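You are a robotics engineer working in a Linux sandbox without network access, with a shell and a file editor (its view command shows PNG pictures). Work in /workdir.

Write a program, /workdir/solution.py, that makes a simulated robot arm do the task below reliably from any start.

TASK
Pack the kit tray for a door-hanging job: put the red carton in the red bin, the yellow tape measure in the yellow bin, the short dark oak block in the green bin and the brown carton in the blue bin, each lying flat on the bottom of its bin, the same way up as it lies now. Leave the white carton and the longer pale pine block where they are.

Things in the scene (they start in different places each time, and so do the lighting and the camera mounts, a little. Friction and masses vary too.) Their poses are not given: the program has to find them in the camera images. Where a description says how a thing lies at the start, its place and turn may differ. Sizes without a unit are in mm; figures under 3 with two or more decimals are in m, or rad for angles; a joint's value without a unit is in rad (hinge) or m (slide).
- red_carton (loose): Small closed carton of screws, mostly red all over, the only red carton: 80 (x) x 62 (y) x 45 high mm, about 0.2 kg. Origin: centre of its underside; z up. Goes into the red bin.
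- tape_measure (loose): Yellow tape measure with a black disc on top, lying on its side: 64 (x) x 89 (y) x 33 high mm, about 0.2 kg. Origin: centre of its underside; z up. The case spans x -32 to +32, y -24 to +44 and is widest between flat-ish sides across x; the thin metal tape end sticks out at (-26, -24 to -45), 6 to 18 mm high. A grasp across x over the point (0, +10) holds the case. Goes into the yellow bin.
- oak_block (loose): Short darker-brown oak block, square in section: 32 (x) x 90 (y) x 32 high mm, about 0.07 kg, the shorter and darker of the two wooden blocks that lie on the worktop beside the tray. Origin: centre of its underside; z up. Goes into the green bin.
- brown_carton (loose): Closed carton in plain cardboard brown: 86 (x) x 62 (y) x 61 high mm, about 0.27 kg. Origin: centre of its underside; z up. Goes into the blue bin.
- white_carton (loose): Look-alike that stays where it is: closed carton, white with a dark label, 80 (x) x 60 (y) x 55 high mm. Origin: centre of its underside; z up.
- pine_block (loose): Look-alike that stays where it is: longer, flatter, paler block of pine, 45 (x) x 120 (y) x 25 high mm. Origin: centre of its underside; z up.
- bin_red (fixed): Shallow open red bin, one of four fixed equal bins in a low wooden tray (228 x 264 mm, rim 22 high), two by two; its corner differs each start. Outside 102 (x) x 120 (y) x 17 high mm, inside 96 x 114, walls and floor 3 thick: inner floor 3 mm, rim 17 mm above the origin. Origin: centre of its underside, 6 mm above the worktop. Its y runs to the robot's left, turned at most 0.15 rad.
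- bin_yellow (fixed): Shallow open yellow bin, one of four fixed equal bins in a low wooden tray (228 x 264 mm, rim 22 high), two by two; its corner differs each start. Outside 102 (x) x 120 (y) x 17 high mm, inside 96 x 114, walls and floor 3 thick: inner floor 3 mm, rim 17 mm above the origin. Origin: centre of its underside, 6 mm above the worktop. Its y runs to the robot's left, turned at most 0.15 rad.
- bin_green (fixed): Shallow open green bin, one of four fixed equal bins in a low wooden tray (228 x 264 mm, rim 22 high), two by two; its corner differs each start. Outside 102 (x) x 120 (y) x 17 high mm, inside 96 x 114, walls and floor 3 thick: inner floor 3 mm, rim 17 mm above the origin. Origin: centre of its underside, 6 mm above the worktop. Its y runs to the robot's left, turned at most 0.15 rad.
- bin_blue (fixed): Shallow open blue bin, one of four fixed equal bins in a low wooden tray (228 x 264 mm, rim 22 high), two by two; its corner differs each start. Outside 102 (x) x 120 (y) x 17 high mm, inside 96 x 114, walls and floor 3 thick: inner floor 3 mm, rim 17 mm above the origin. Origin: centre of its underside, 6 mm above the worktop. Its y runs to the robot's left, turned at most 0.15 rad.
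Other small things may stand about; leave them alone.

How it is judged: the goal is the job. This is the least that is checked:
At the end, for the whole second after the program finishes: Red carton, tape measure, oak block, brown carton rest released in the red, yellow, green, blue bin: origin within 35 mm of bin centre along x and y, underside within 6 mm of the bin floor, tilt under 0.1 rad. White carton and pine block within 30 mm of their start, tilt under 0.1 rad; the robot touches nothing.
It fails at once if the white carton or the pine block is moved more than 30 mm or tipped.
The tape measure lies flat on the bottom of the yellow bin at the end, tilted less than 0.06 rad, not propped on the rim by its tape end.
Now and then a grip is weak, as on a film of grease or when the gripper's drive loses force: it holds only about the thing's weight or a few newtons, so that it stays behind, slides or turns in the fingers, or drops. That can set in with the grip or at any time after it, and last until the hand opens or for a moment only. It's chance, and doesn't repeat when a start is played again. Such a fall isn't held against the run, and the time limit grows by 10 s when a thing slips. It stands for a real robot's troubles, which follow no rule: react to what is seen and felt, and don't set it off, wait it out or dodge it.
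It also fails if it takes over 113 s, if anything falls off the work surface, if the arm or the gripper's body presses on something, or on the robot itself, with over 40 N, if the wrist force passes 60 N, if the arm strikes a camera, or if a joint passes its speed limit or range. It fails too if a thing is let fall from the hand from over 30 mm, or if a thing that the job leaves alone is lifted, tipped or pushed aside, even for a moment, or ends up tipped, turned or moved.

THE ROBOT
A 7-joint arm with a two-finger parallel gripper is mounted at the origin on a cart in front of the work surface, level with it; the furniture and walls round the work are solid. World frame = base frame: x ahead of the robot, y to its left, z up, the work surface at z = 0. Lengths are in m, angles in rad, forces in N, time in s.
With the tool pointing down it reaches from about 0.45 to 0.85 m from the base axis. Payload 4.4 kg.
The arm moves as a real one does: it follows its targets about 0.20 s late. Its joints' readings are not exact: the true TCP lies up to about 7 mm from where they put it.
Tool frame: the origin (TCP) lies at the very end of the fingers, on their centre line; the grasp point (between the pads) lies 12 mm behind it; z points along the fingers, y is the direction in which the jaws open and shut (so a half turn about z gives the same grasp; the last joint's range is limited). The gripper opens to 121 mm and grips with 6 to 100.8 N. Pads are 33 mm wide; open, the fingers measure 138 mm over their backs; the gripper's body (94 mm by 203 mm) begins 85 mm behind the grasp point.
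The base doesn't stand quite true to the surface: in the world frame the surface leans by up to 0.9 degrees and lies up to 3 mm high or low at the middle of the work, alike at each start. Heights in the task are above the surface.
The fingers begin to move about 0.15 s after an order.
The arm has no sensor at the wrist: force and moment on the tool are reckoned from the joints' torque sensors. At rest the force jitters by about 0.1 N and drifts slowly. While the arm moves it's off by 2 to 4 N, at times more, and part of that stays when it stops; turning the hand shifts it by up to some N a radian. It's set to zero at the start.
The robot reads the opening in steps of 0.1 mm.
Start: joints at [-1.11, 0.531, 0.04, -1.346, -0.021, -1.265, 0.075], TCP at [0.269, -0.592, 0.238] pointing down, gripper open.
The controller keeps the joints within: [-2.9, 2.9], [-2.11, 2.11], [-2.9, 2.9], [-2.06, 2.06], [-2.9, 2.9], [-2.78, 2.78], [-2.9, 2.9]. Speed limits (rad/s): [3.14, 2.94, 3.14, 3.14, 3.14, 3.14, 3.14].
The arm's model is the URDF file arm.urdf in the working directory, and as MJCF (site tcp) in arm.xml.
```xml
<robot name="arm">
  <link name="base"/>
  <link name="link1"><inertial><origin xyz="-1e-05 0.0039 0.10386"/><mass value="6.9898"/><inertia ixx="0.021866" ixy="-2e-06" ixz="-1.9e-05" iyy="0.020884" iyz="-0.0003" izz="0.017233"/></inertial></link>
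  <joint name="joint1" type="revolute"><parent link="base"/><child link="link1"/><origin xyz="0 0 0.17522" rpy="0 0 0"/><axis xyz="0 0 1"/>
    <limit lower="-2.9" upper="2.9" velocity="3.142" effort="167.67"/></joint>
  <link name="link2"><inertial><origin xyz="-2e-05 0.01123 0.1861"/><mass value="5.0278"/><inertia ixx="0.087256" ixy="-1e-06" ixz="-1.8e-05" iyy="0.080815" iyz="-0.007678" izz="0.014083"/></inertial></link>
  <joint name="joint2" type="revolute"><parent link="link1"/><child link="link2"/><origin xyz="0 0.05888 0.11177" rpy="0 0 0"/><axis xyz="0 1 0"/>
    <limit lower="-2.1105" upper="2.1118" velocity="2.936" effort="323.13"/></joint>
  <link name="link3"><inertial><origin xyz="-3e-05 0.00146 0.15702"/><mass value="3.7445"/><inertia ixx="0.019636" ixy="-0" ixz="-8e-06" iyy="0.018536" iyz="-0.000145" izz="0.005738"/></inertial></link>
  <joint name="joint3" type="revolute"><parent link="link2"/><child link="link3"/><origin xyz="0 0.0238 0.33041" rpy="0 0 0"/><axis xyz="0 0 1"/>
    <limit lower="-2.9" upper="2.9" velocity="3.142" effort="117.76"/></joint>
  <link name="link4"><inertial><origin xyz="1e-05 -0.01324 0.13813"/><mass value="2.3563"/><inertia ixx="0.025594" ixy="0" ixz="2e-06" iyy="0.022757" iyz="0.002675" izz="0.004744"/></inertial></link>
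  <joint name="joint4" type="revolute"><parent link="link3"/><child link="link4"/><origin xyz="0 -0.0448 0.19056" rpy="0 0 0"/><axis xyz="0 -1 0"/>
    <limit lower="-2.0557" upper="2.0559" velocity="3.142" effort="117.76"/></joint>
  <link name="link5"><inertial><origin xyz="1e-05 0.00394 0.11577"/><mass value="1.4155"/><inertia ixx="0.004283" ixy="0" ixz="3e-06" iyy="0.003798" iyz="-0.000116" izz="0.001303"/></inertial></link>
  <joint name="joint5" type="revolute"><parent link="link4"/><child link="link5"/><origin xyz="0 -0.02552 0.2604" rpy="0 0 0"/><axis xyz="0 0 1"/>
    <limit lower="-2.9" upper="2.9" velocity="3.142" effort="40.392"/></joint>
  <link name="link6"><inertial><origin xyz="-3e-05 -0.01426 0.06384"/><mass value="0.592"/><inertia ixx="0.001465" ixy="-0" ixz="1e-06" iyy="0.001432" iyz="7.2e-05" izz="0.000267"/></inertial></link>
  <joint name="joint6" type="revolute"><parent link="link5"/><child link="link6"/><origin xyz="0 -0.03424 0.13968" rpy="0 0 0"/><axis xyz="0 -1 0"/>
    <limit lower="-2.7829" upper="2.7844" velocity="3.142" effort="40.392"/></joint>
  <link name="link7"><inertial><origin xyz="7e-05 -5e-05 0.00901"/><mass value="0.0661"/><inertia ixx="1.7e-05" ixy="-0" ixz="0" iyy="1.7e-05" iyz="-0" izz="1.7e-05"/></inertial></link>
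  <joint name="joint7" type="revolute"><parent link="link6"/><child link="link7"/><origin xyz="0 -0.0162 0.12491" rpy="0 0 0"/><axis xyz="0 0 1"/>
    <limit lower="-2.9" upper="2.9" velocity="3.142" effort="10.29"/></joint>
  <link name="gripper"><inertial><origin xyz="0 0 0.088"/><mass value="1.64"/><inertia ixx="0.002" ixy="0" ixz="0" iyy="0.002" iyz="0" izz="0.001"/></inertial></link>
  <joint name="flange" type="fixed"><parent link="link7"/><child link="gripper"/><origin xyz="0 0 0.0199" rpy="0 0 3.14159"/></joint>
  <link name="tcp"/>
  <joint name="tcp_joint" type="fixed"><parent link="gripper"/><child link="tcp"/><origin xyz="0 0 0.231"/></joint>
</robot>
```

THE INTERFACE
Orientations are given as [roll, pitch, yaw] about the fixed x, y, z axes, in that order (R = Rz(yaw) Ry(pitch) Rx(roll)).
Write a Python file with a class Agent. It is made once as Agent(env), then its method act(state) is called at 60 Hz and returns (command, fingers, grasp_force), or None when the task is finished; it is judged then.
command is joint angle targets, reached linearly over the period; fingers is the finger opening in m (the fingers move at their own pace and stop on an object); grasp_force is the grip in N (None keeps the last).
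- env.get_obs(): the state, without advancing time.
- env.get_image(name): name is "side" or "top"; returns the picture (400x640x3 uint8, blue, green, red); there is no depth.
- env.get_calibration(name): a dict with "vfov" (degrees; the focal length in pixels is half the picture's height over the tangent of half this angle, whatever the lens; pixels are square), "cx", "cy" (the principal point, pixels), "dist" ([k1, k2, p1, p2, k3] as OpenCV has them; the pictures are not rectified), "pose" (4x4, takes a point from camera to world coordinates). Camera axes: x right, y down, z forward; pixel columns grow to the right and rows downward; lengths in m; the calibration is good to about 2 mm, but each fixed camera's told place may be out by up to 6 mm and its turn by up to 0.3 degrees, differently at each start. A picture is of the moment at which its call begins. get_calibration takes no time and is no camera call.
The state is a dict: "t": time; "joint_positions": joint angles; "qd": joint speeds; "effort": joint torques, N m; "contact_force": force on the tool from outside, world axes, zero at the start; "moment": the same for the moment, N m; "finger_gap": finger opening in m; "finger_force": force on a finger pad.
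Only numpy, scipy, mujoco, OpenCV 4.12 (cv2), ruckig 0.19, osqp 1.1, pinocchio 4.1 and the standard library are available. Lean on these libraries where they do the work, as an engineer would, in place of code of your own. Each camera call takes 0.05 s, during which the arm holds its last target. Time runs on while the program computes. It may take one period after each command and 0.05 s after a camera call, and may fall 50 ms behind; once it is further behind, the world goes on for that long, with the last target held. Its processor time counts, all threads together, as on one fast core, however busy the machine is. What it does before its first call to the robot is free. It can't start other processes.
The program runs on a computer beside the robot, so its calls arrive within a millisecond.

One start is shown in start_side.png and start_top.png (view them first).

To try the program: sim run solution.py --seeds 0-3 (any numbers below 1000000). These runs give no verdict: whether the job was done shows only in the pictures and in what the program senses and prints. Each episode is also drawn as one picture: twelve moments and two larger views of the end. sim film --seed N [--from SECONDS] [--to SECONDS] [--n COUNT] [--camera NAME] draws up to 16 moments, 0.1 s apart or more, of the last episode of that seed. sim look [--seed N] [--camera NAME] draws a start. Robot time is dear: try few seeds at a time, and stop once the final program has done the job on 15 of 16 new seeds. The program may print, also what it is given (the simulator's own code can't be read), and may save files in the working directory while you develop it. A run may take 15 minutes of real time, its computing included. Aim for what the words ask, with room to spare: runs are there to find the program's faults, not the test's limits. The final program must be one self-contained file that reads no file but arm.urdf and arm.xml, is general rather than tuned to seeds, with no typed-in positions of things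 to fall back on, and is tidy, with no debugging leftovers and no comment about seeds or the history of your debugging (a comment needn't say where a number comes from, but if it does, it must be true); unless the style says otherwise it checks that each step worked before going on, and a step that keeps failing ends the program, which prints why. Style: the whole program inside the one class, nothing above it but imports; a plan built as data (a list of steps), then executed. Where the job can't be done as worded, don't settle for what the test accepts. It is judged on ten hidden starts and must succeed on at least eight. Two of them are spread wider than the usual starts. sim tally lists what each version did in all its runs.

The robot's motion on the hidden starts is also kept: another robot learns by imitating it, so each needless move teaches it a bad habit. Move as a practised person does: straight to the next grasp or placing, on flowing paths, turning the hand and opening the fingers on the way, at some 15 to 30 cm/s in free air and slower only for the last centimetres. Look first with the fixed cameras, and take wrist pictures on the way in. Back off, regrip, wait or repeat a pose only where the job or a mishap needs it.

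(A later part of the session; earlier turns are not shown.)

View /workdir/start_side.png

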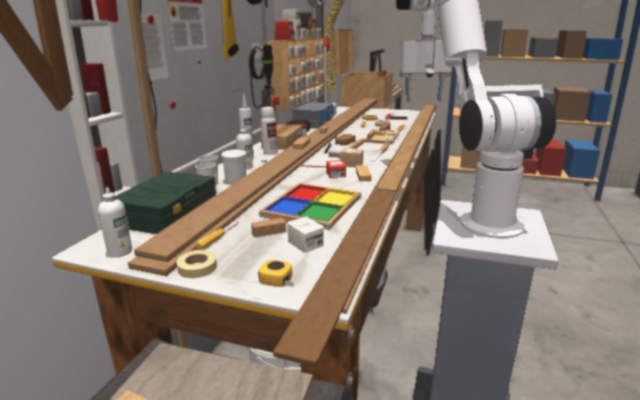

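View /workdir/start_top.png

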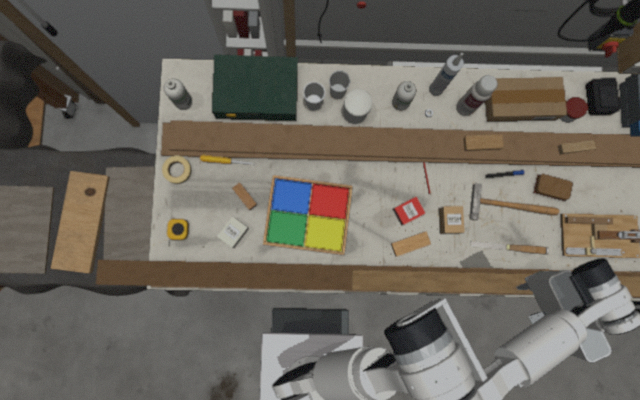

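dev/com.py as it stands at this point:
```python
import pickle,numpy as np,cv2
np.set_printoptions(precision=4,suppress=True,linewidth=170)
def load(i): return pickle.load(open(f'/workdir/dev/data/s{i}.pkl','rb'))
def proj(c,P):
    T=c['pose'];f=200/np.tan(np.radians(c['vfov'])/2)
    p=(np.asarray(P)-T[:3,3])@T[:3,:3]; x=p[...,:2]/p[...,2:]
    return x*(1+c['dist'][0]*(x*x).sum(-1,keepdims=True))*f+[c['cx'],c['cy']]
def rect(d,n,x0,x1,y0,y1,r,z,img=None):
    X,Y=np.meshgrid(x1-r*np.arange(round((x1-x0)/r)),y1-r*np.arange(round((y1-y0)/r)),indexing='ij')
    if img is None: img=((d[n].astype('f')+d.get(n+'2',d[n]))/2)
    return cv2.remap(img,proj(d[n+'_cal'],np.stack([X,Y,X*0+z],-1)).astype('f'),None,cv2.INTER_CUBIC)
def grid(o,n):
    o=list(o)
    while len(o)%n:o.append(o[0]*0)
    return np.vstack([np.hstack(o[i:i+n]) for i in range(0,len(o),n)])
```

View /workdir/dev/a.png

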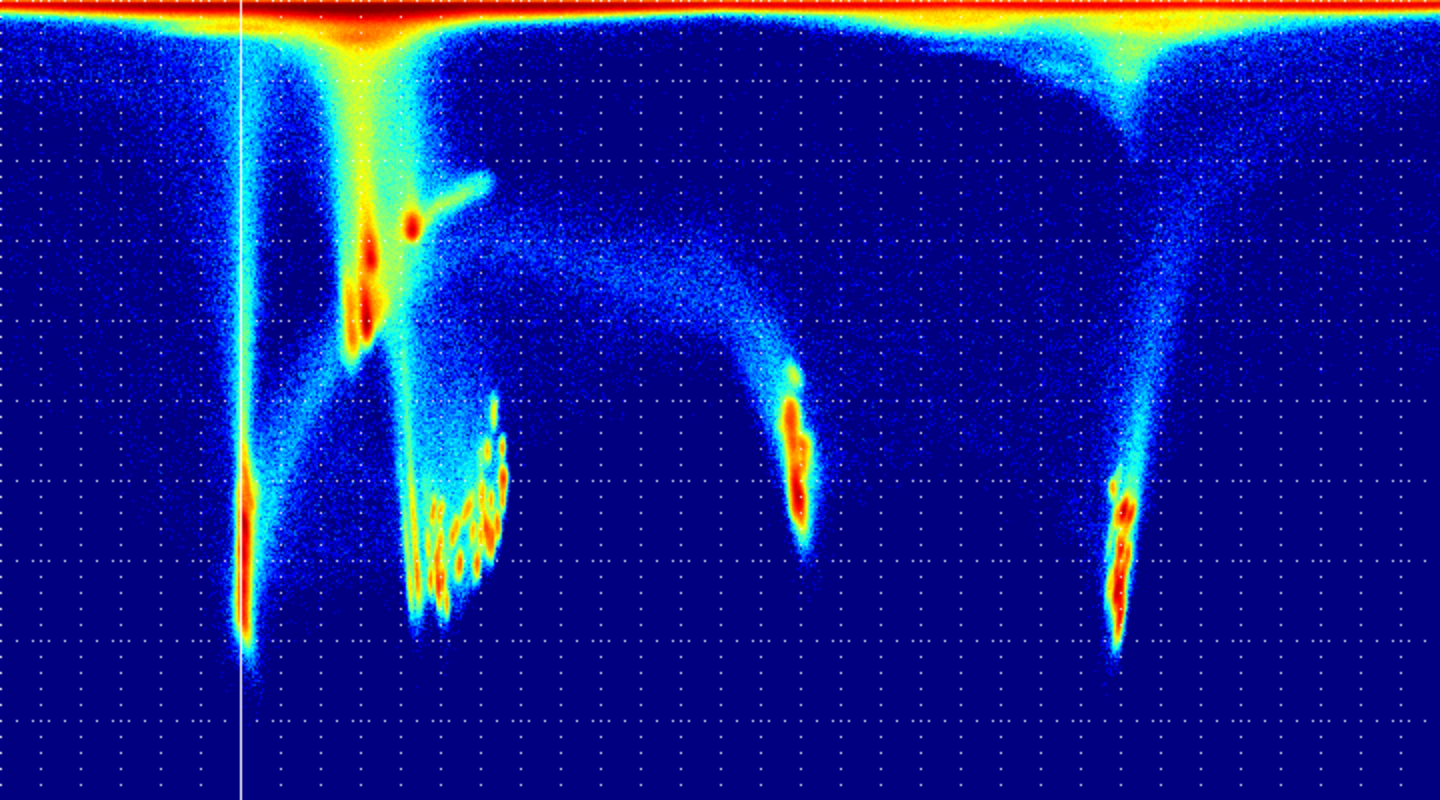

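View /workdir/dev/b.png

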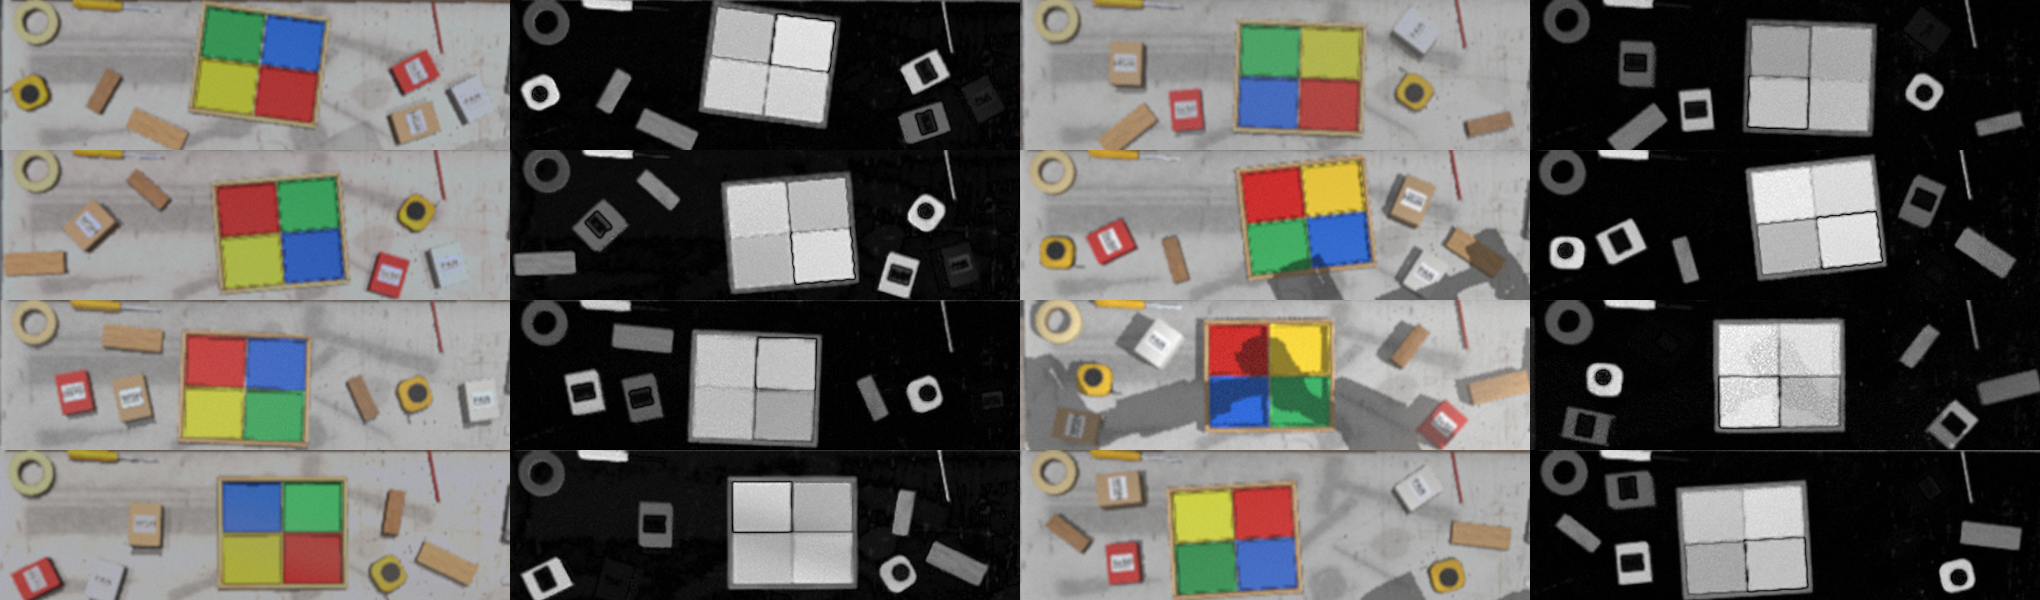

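```bash
cd /workdir/dev; cat > per.py <<'E'
import cv2
import numpy as np

class Agent:
    THINGS = {
        "red carton": dict(size=(0.062, 0.080, 0.045), colour="red", label=(0.044, 0.032), bin="red"),
        "tape measure": dict(size=(0.064, 0.068, 0.033), colour="yellow", bin="yellow"),
        "oak block": dict(size=(0.032, 0.090, 0.032), colour="wood", bin="green"),
        "brown carton": dict(size=(0.062, 0.086, 0.061), colour="wood", label=(0.044, 0.034), bin="blue"),
        "pine block": dict(size=(0.045, 0.120, 0.025), colour="wood"),
        "white carton": dict(size=(0.060, 0.080, 0.055), colour="grey"),
        "tray": dict(size=(0.228, 0.264, 0.022), colour="wood", label=(0.208, 0.244)),
    }
    SURFACE = (0.0, 0.009, -0.002)
    MAP_ORIGIN, MAP_STEP, MAP_SHAPE, MAP_HEIGHT = (0.30, -0.72), 0.004, (128, 360), 0.03
    WORKTOP = ((0.39, -0.60), (0.72, 0.56))
    TAPE_DISC = (0, 0, 0.019)

    def __init__(self, env):
        self.env = env
        self.poses = {}
        self.shapes = {n: self.make_shape(n) for n in self.THINGS}
        self.templates = {n: self.make_templates(n) for n in self.THINGS}

    @staticmethod
    def turn(angle):
        c, s = np.cos(angle), np.sin(angle)
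        return np.array([[c, -s], [s, c]])

    @staticmethod
    def rectangle(width, length):
        return np.array([[-1, -1], [1, -1], [1, 1], [-1, 1]]) * [width / 2, length / 2]

    def placed(self, points, pose):
        return np.asarray(points) @ self.turn(pose[3]).T + pose[:2]

    def world(self, xy, height):
        xy = np.asarray(xy)
        z = xy @ self.SURFACE[:2] + self.SURFACE[2] + height
        return np.concatenate([xy, z[..., None]], axis=-1)

    def make_shape(self, name):
        thing = self.THINGS[name]
        outline = self.rectangle(*thing["size"][:2])
        mark = self.rectangle(*thing["label"]) if "label" in thing else None
        if name == "tape measure":
            a = np.arange(24) * np.pi / 12
            circle = np.c_[np.cos(a), np.sin(a)]
            r = getattr(self, 'TR', (abs(circle[:, 0] / .032) ** 3.5 + abs(circle[:, 1] / .034) ** 3.5) ** (-1 / 3.5))
            outline = circle * r[:, None]
            mark = circle[::2] * self.TAPE_DISC[2] + self.TAPE_DISC[:2]
        return outline, mark

    def make_templates(self, name):
        thing = self.THINGS[name]
        width, length = thing["size"][:2]
        cells = np.stack(np.meshgrid(*[np.fft.fftfreq(n, 1 / n) for n in self.MAP_SHAPE], indexing="ij"), -1)
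        yaws = np.linspace(-0.25, 0.25, 11) if name == "tray" else np.arange(20) * np.pi / 20
        templates = []
        for yaw in yaws:
            u, v = np.abs(cells * self.MAP_STEP @ self.turn(yaw)).transpose(2, 0, 1)
            outside = np.maximum(u - width / 2, v - length / 2)
            face, border = outside < 0, (outside > 0.003) & (outside < 0.012)
            if name == "tray":
                parts = [("bins", outside < -0.010, 1), ("bins", abs(outside) < 0.008, -1)]
            elif name == "tape measure":
                disc = np.hypot(u, v)
                parts = [("yellow", face & (disc > 0.022) & (disc < 0.038), 1), ("yellow", disc < 0.015, -1)]
            elif name == "white carton":
                rim = abs(outside) < 0.003
                across = np.where(u - width / 2 > v - length / 2, 1, -1)
                parts = [("edge cos", rim, across * np.cos(2 * yaw)), ("edge sin", rim, across * np.sin(2 * yaw)),
                         ("print", (u < 0.016) & (v < 0.008), 1),
                         ("print", (outside < -0.006) & (v > 0.018), -1), ("coloured", face, -2)]
            elif "label" in thing:
                label = np.maximum(u - thing["label"][0] / 2, v - thing["label"][1] / 2)
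                parts = [(thing["colour"], face & (label > 0.002), 1), ("coloured", label < -0.003, -1)]
            else:
                parts = [("wood", face, 1), ("wood", border & (v < length / 2), -0.6),
                         ("wood", border & (u < width / 2), -0.6)]
            kernels = {}
            for layer, region, weight in parts:
                kernels[layer] = kernels.get(layer, 0) + region * weight / region.sum()
            templates.append((yaw, {layer: cv2.dft(np.float32(k)) for layer, k in kernels.items()}))
        return templates

    def load_camera(self, name):
        told = self.env.get_calibration(name)
        pose = np.array(told["pose"])
        return dict(turn=pose[:3, :3], place=pose[:3, 3], focal=200 / np.tan(np.radians(told["vfov"]) / 2),
                    centre=np.array([told["cx"], told["cy"]]), dist=told["dist"], shift=np.zeros(6))

    @staticmethod
    def project(camera, points):
        local = (points - camera["place"]) @ camera["turn"]
        x, y = local[..., 0] / local[..., 2], local[..., 1] / local[..., 2]
        k1, k2, p1, p2, k3 = camera["dist"]
        r2 = x * x + y * y
        scale = 1 + r2 * (k1 + r2 * (k2 + r2 * k3)) + 2 * (p1 * y + p2 * x)
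        return np.stack([x * scale + p2 * r2, y * scale + p1 * r2], -1) * camera["focal"] + camera["centre"]

    @staticmethod
    def sample(image, pixels):
        return cv2.remap(image, np.float32(pixels), None, cv2.INTER_LINEAR, borderMode=cv2.BORDER_REPLICATE)

    def take_picture(self, name, frames=1):
        camera = self.cameras[name]
        image = sum(np.float32(self.env.get_image(name)) for _ in range(frames)) / frames + 1
        grid = np.stack(np.meshgrid(*np.linspace(*self.WORKTOP, 50).T), -1)
        colours = self.sample(image, self.project(camera, self.world(grid, 0))).reshape(-1, 3)
        palest = np.argsort(colours.min(1) / colours.max(1))[len(colours) // 3:]
        image = cv2.transform(image, np.diag(1 / np.median(colours[palest], axis=0)))
        blue, green, red = cv2.split(image)
        value = cv2.max(blue, cv2.max(green, red))
        camera.update(chroma=image / cv2.merge([value] * 3), shade=cv2.log((blue + green + red) / 3))

    def make_layers(self):
        camera = self.cameras["top"]
        cells = np.moveaxis(np.indices(self.MAP_SHAPE), 0, -1) * self.MAP_STEP + self.MAP_ORIGIN
        pixels = self.project(camera, self.world(cells, self.MAP_HEIGHT))
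        hue, saturation, _ = cv2.split(cv2.cvtColor(self.sample(camera["chroma"], pixels), cv2.COLOR_BGR2HSV))
        def near(centre, reach):
            return np.clip((reach - abs((hue - centre + 180) % 360 - 180)) / 6 + 0.5, 0, 1)
        coloured, vivid = np.clip((saturation - 0.13) / 0.1, 0, 1), np.clip((saturation - 0.33) / 0.1, 0, 1)
        layers = dict(coloured=coloured, wood=coloured * near(29, 11), red=vivid * near(0, 14),
                      yellow=vivid * near(57, 20), green=vivid * near(138, 30), blue=vivid * near(220, 30))
        layers["bins"] = sum(layers[c] for c in ("red", "yellow", "green", "blue"))
        shade = self.sample(camera["shade"], pixels)
        dx, dy = np.gradient(shade)
        strength = dx * dx + dy * dy + 0.025 ** 2
        layers["edge cos"], layers["edge sin"] = (dx * dx - dy * dy) / strength, 2 * dx * dy / strength
        layers["print"] = np.clip(cv2.morphologyEx(shade, cv2.MORPH_BLACKHAT, np.ones((7, 7))) / 0.3, 0, 1)
        self.layers = layers
        self.spectra = {name: cv2.dft(np.float32(layer)) for name, layer in layers.items()}
        self.cells = cells
        self.searched = np.uint8(((cells > self.WORKTOP[0]) & (cells < self.WORKTOP[1])).all(-1))

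    def detect(self, name):
        best = (-np.inf,)
        for yaw, kernels in self.templates[name]:
            product = sum(cv2.mulSpectrums(self.spectra[layer], k, 0, conjB=True) for layer, k in kernels.items())
            scores = cv2.idft(product, flags=cv2.DFT_SCALE | cv2.DFT_REAL_OUTPUT)
            _, score, _, (column, row) = cv2.minMaxLoc(scores, self.searched)
            best = max(best, (score, row, column, yaw))
        score, row, column, yaw = best
        eye = self.cameras["top"]["place"]
        height = self.THINGS[name]["size"][2] * (0.5 if "block" in name else 1)
        xy = eye[:2] + (self.cells[row, column] - eye[:2]) * (eye[2] - height) / (eye[2] - self.MAP_HEIGHT)
        return score, np.r_[xy, 0, yaw]

    def contour(self, name, pose, camera):
        outline, mark = self.shapes[name]
        corners, top = self.placed(outline, pose), pose[2] + self.THINGS[name]["size"][2]
        low, high = self.world(corners, pose[2]), self.world(corners, top)
        sides, to_eye = np.roll(corners, -1, 0) - corners, camera["place"][:2] - corners
        facing = (sides[:, 1] * to_eye[:, 0] > sides[:, 0] * to_eye[:, 1]) & (name != "white carton")
        upright = facing != np.roll(facing, 1)
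        starts = [np.where(facing[:, None], low, high), low[upright]]
        ends = [np.where(facing[:, None], np.roll(low, -1, 0), np.roll(high, -1, 0)), high[upright]]
        if mark is not None:
            starts.append(self.world(self.placed(mark, pose), top))
            ends.append(np.roll(starts[-1], -1, 0))
        starts, ends = np.vstack(starts), np.vstack(ends)
        along = self.project(camera, ends) - self.project(camera, starts)
        lengths = np.linalg.norm(along, axis=1) + 1e-9
        counts = np.rint(lengths / 2.5).astype(int)
        edge = np.repeat(np.arange(len(counts)), counts)
        share = (np.arange(len(edge)) - (np.cumsum(counts) - counts)[edge] + 1) / (counts[edge] + 1)
        normals = along[:, ::-1] * [1, -1] / lengths[:, None]
        return starts[edge] + share[:, None] * (ends - starts)[edge], normals[edge]

    def hidden(self, name, points, camera):
        hidden = np.zeros(len(points), bool)
        for other, pose in self.poses.items():
            if other != name:
                half = np.array(self.THINGS[other]["size"]) / 2
                axes = np.eye(3)
                axes[:2, :2] = self.turn(pose[3])
                start = (points - self.world(pose[:2], pose[2] + half[2])) @ axes
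                ray = (camera["place"] - points) @ axes + 1e-9
                a, b = (half + 0.003 - start) / ray, (-half - 0.003 - start) / ray
                hidden |= np.maximum(np.minimum(a, b).max(1), 0) < np.maximum(a, b).min(1)
        return hidden

    def measure_edges(self, name, pose, camera, reach):
        points, normals = self.contour(name, pose, camera)
        pixels = self.project(camera, points)
        steps = np.arange(-reach - 0.5, reach + 0.75, 0.5)
        image = camera["shade" if name == "white carton" else "chroma"]
        profile = np.atleast_3d(self.sample(image, pixels[:, None] + steps[:, None] * normals[:, None]))
        contrast = np.linalg.norm(profile[:, 2:] - profile[:, :-2], axis=2)
        steps = steps[1:-1]
        peak = steps[np.argmax(contrast * np.exp(-(steps / reach) ** 2), axis=1)]
        hump = contrast ** 2 * (abs(steps - peak[:, None]) < 1.1) + 1e-12
        offsets = hump @ steps / hump.sum(1)
        weights = np.clip(np.sqrt(hump.max(1)) / 0.04 - 0.75, 0, 1) * ~self.hidden(name, points, camera)
        nudged = self.project(camera, points[:, None] + 1e-4 * np.eye(3)) - pixels[:, None]
        slopes = np.einsum("nij,nj->ni", nudged, normals) / 1e-4
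        return points, slopes, offsets, weights / (1 + (3 * offsets / reach) ** 2)

    @staticmethod
    def pose_slopes(points, slopes, pose):
        arm = points[:, :2] - pose[:2]
        return np.c_[slopes[:, :2], arm[:, 0] * slopes[:, 1] - arm[:, 1] * slopes[:, 0]]

    def fit(self, name, pose):
        pose = pose.copy()
        for reach in (3, 2, 2, 2):
            points, slopes, offsets, weights = self.measure_edges(name, pose, self.cameras["top"], reach)
            rows = self.pose_slopes(points, slopes, pose)
            pose[[0, 1, 3]] += np.linalg.solve(rows.T * weights @ rows + np.diag([1e4, 1e4, 5]), rows.T @ (weights * offsets))
        return weights.mean(), pose

    def align_cameras(self):
        names = [n for n in self.poses if n != "white carton"]
        prior = np.r_[np.tile(np.repeat([0.003, 0.0027], 3), 2) ** -2.0, np.zeros(3 * len(names))]
        for reach in (5, 4, 3, 2, 2):
            shifts = np.concatenate([c["shift"] for c in self.cameras.values()] + [np.zeros(3 * len(names))])
            normal, pull = np.diag(prior + 1), -prior * shifts
            for i, (view, camera) in enumerate(self.cameras.items()):
                for j, name in enumerate(names):
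                    pose = self.poses[name]
                    points, slopes, offsets, weights = self.measure_edges(name, pose, camera, 2 if view == "top" else reach)
                    rows = np.zeros((len(points), len(prior)))
                    rows[:, 6 * i:6 * i + 6] = -np.c_[slopes, np.cross(points - camera["place"], slopes)]
                    rows[:, 12 + 3 * j:15 + 3 * j] = self.pose_slopes(points, slopes, pose)
                    weights = weights * getattr(self, 'W', 1)
                    normal += rows.T * weights @ rows
                    pull += rows.T @ (weights * offsets)
            step = np.linalg.solve(normal, pull)
            for camera, shift in zip(self.cameras.values(), step[:12].reshape(2, 6)):
                camera["shift"] += shift
                camera["place"] = camera["place"] + shift[:3]
                camera["turn"] = cv2.Rodrigues(shift[3:])[0] @ camera["turn"]
            for name, change in zip(names, step[12:].reshape(-1, 3)):
                self.poses[name][[0, 1, 3]] += change
        self.cov=np.linalg.inv(normal)
E
cat > t1.py <<'E'
from com import *
from per import Agent
import time
cv2.setNumThreads(1)
class Env:
    def __init__(s,d): s.d=d;s.k=0
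    def get_calibration(s,n): return s.d[n+'_cal']
    def get_image(s,n): s.k^=1; return s.d[n+('' if s.k else '2')]
def see(a,d,align=True):
    a.env=Env(d);a.cameras={n:a.load_camera(n) for n in('top','side')};a.poses={}
    a.take_picture('top',2);a.take_picture('side');a.make_layers();S=[]
    for n in a.THINGS:
        s,p=a.detect(n);q,a.poses[n]=a.fit(n,p);S+=[s,q]
    if align:a.align_cameras()
    return S
def draw(a,d,n,k=3):
    im=cv2.resize(d[n],None,fx=k,fy=k,interpolation=cv2.INTER_CUBIC);c=a.cameras[n]
    for m,p in a.poses.items():
        P,_=a.contour(m,p,c)
        for u in a.project(c,P[~a.hidden(m,P,c)]): cv2.circle(im,tuple(np.rint((u+.5)*k-.5).astype(int).tolist()),1,(255,0,255),-1)
    return im[140*k:280*k,140*k:500*k] if n=='top' else im[130*k:300*k,230*k:410*k]
if __name__=='__main__':
    a=Agent(None);o=[];o2=[]
    for i in range(40):
        d=load(i);t=time.process_time();S=see(a,d);print(i,np.round(S,2),round(time.process_time()-t,2));o.append(draw(a,d,'top',2)[::1,::1]);o2.append(draw(a,d,'side'))
    cv2.imwrite('a.png',cv2.resize(grid(o,4),None,fx=.7,fy=.7,interpolation=cv2.INTER_AREA));cv2.imwrite('b.png',grid(o2[:9],3));print(np.sqrt(np.diag(a.cov)))
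E
export OMP_NUM_THREADS=1 OPENBLAS_NUM_THREADS=1; python t1.py
```

View /workdir/dev/a.png

View /workdir/dev/b.png

```text
0 [0.9  0.75 0.93 0.66 0.98 0.59 0.94 0.8  0.98 0.86 1.36 0.68 0.95 0.94] 0.11
1 [0.96 0.75 0.88 0.62 0.97 0.75 0.98 0.67 0.95 0.87 1.36 0.81 0.94 0.91] 0.09
2 [0.97 0.71 0.86 0.64 0.99 0.84 0.95 0.68 0.98 0.9  1.49 0.77 0.93 0.87] 0.09
3 [0.9  0.73 0.91 0.67 0.97 0.6  0.94 0.71 0.95 0.83 1.34 0.76 0.95 0.92] 0.09
4 [0.92 0.76 0.9  0.55 0.96 0.58 0.94 0.78 0.97 0.91 1.05 0.27 0.94 0.83] 0.09
5 [0.88 0.66 0.9  0.61 0.95 0.55 0.87 0.7  0.98 0.76 1.08 0.8  0.95 0.88] 0.09
6 [0.88 0.74 0.85 0.68 0.89 0.79 0.95 0.7  0.96 0.8  1.06 0.29 0.95 0.92] 0.09
7 [0.92 0.7  0.9  0.6  0.98 0.66 0.92 0.76 0.97 0.85 1.37 0.86 0.95 0.94] 0.08
8 [0.83 0.64 0.85 0.58 0.94 0.83 0.81 0.76 0.95 0.76 1.04 0.32 0.95 0.92] 0.1
9 [0.94 0.76 0.84 0.66 0.94 0.61 0.94 0.76 0.94 0.86 1.25 0.72 0.94 0.93] 0.09
10 [0.93 0.77 0.83 0.63 0.97 0.74 0.94 0.82 0.97 0.76 1.36 0.74 0.94 0.9 ] 0.1
11 [0.95 0.73 0.84 0.64 0.94 0.81 0.95 0.79 0.96 0.88 1.45 0.76 0.94 0.9 ] 0.09
12 [0.94 0.67 0.83 0.69 0.94 0.69 0.93 0.69 0.99 0.81 1.3  0.76 0.94 0.91] 0.09
13 [0.91 0.78 0.89 0.63 0.93 0.72 0.95 0.77 0.97 0.93 1.38 0.81 0.93 0.92] 0.09
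14 [0.94 0.69 0.82 0.55 0.96 0.66 0.95 0.77 0.95 0.75 1.25 0.64 0.94 0.92] 0.09
15 [0.89 0.83 0.8  0.69 1.   0.6  0.95 0.73 0.94 0.77 1.07 0.3  0.93 0.92] 0.09
16 [0.94 0.74 0.85 0.55 0.96 0.61 0.96 0.77 0.96 0.81 1.13 0.67 0.92 0.92] 0.09
17 [0.9  0.68 0.8  0.68 0.93 0.67 0.92 0.65 0.94 0.89 1.37 0.76 0.95 0.93] 0.08
18 [0.95 0.77 0.85 0.55 0.97 0.55 0.92 0.74 0.95 0.74 1.28 0.52 0.93 0.81] 0.09
19 [0.92 0.73 0.82 0.62 0.96 0.6  0.93 0.7  0.97 0.78 1.49 0.77 0.92 0.88] 0.09
20 [0.55 0.81 0.91 0.73 0.96 0.85 0.89 0.77 0.93 0.95 1.49 0.78 0.95 0.91] 0.09
21 [0.94 0.74 0.9  0.61 0.89 0.74 0.95 0.76 0.98 0.85 1.44 0.92 0.94 0.89] 0.09
22 [0.91 0.74 0.87 0.67 0.99 0.54 0.96 0.74 0.96 0.87 1.18 0.83 0.95 0.93] 0.09
23 [0.93 0.81 0.95 0.69 0.96 0.76 0.95 0.72 0.97 0.93 1.43 0.81 0.92 0.92] 0.09
24 [0.92 0.62 0.83 0.7  0.99 0.67 0.93 0.69 0.98 0.71 1.03 0.36 0.93 0.84] 0.09
25 [0.9  0.82 0.91 0.73 0.96 0.73 0.97 0.79 0.96 0.87 1.41 0.95 0.93 0.9 ] 0.09
26 [0.95 0.69 0.85 0.6  0.97 0.79 0.93 0.72 0.98 0.7  1.31 0.64 0.94 0.91] 0.08
27 [0.92 0.74 0.9  0.61 0.91 0.65 0.95 0.76 0.94 0.93 1.37 0.67 0.93 0.91] 0.09
28 [0.95 0.75 0.82 0.6  0.93 0.55 0.96 0.79 0.98 0.81 1.45 0.87 0.92 0.94] 0.1
29 [0.93 0.63 0.9  0.6  0.98 0.56 0.92 0.69 0.99 0.84 1.44 0.83 0.92 0.83] 0.09
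30 [0.91 0.7  0.86 0.69 0.95 0.63 0.94 0.84 0.97 0.89 1.55 0.88 0.94 0.88] 0.1
31 [0.91 0.77 0.86 0.73 0.99 0.84 0.92 0.79 1.   0.92 1.43 0.92 0.94 0.94] 0.09
32 [0.93 0.83 0.9  0.61 0.92 0.61 0.97 0.81 0.95 0.88 1.05 0.31 0.95 0.93] 0.08
33 [0.96 0.82 0.93 0.65 0.98 0.67 0.98 0.75 0.92 0.92 1.3  0.94 0.94 0.9 ] 0.09
34 [0.89 0.76 0.86 0.61 0.98 0.65 0.92 0.67 0.95 0.83 1.32 0.62 0.93 0.93] 0.09
35 [0.94 0.73 0.89 0.61 0.98 0.6  0.95 0.68 0.9  0.83 1.22 0.54 0.93 0.92] 0.1
36 [0.91 0.74 0.87 0.65 0.99 0.77 0.93 0.75 1.   0.86 1.32 0.94 0.96 0.93] 0.09
37 [0.92 0.66 0.87 0.64 0.95 0.67 0.96 0.69 0.91 0.93 1.36 0.93 0.93 0.93] 0.09
38 [0.91 0.69 0.89 0.66 0.98 0.54 0.91 0.73 0.99 0.68 1.2  0.66 0.94 0.91] 0.09
39 [0.91 0.72 0.92 0.56 0.94 0.68 0.92 0.73 0.97 0.77 1.19 0.69 0.94 0.92] 0.1
[0.0027 0.0027 0.002  0.002  0.0021 0.002  0.0027 0.0027 0.0023 0.0012 0.0021 0.0019 0.0036 0.0034 0.0257 0.003  0.0031 0.061  0.0035 0.0033 0.0318 0.0036 0.0033 0.0241
 0.0032 0.0031 0.0143 0.0033 0.0031 0.0036]
```

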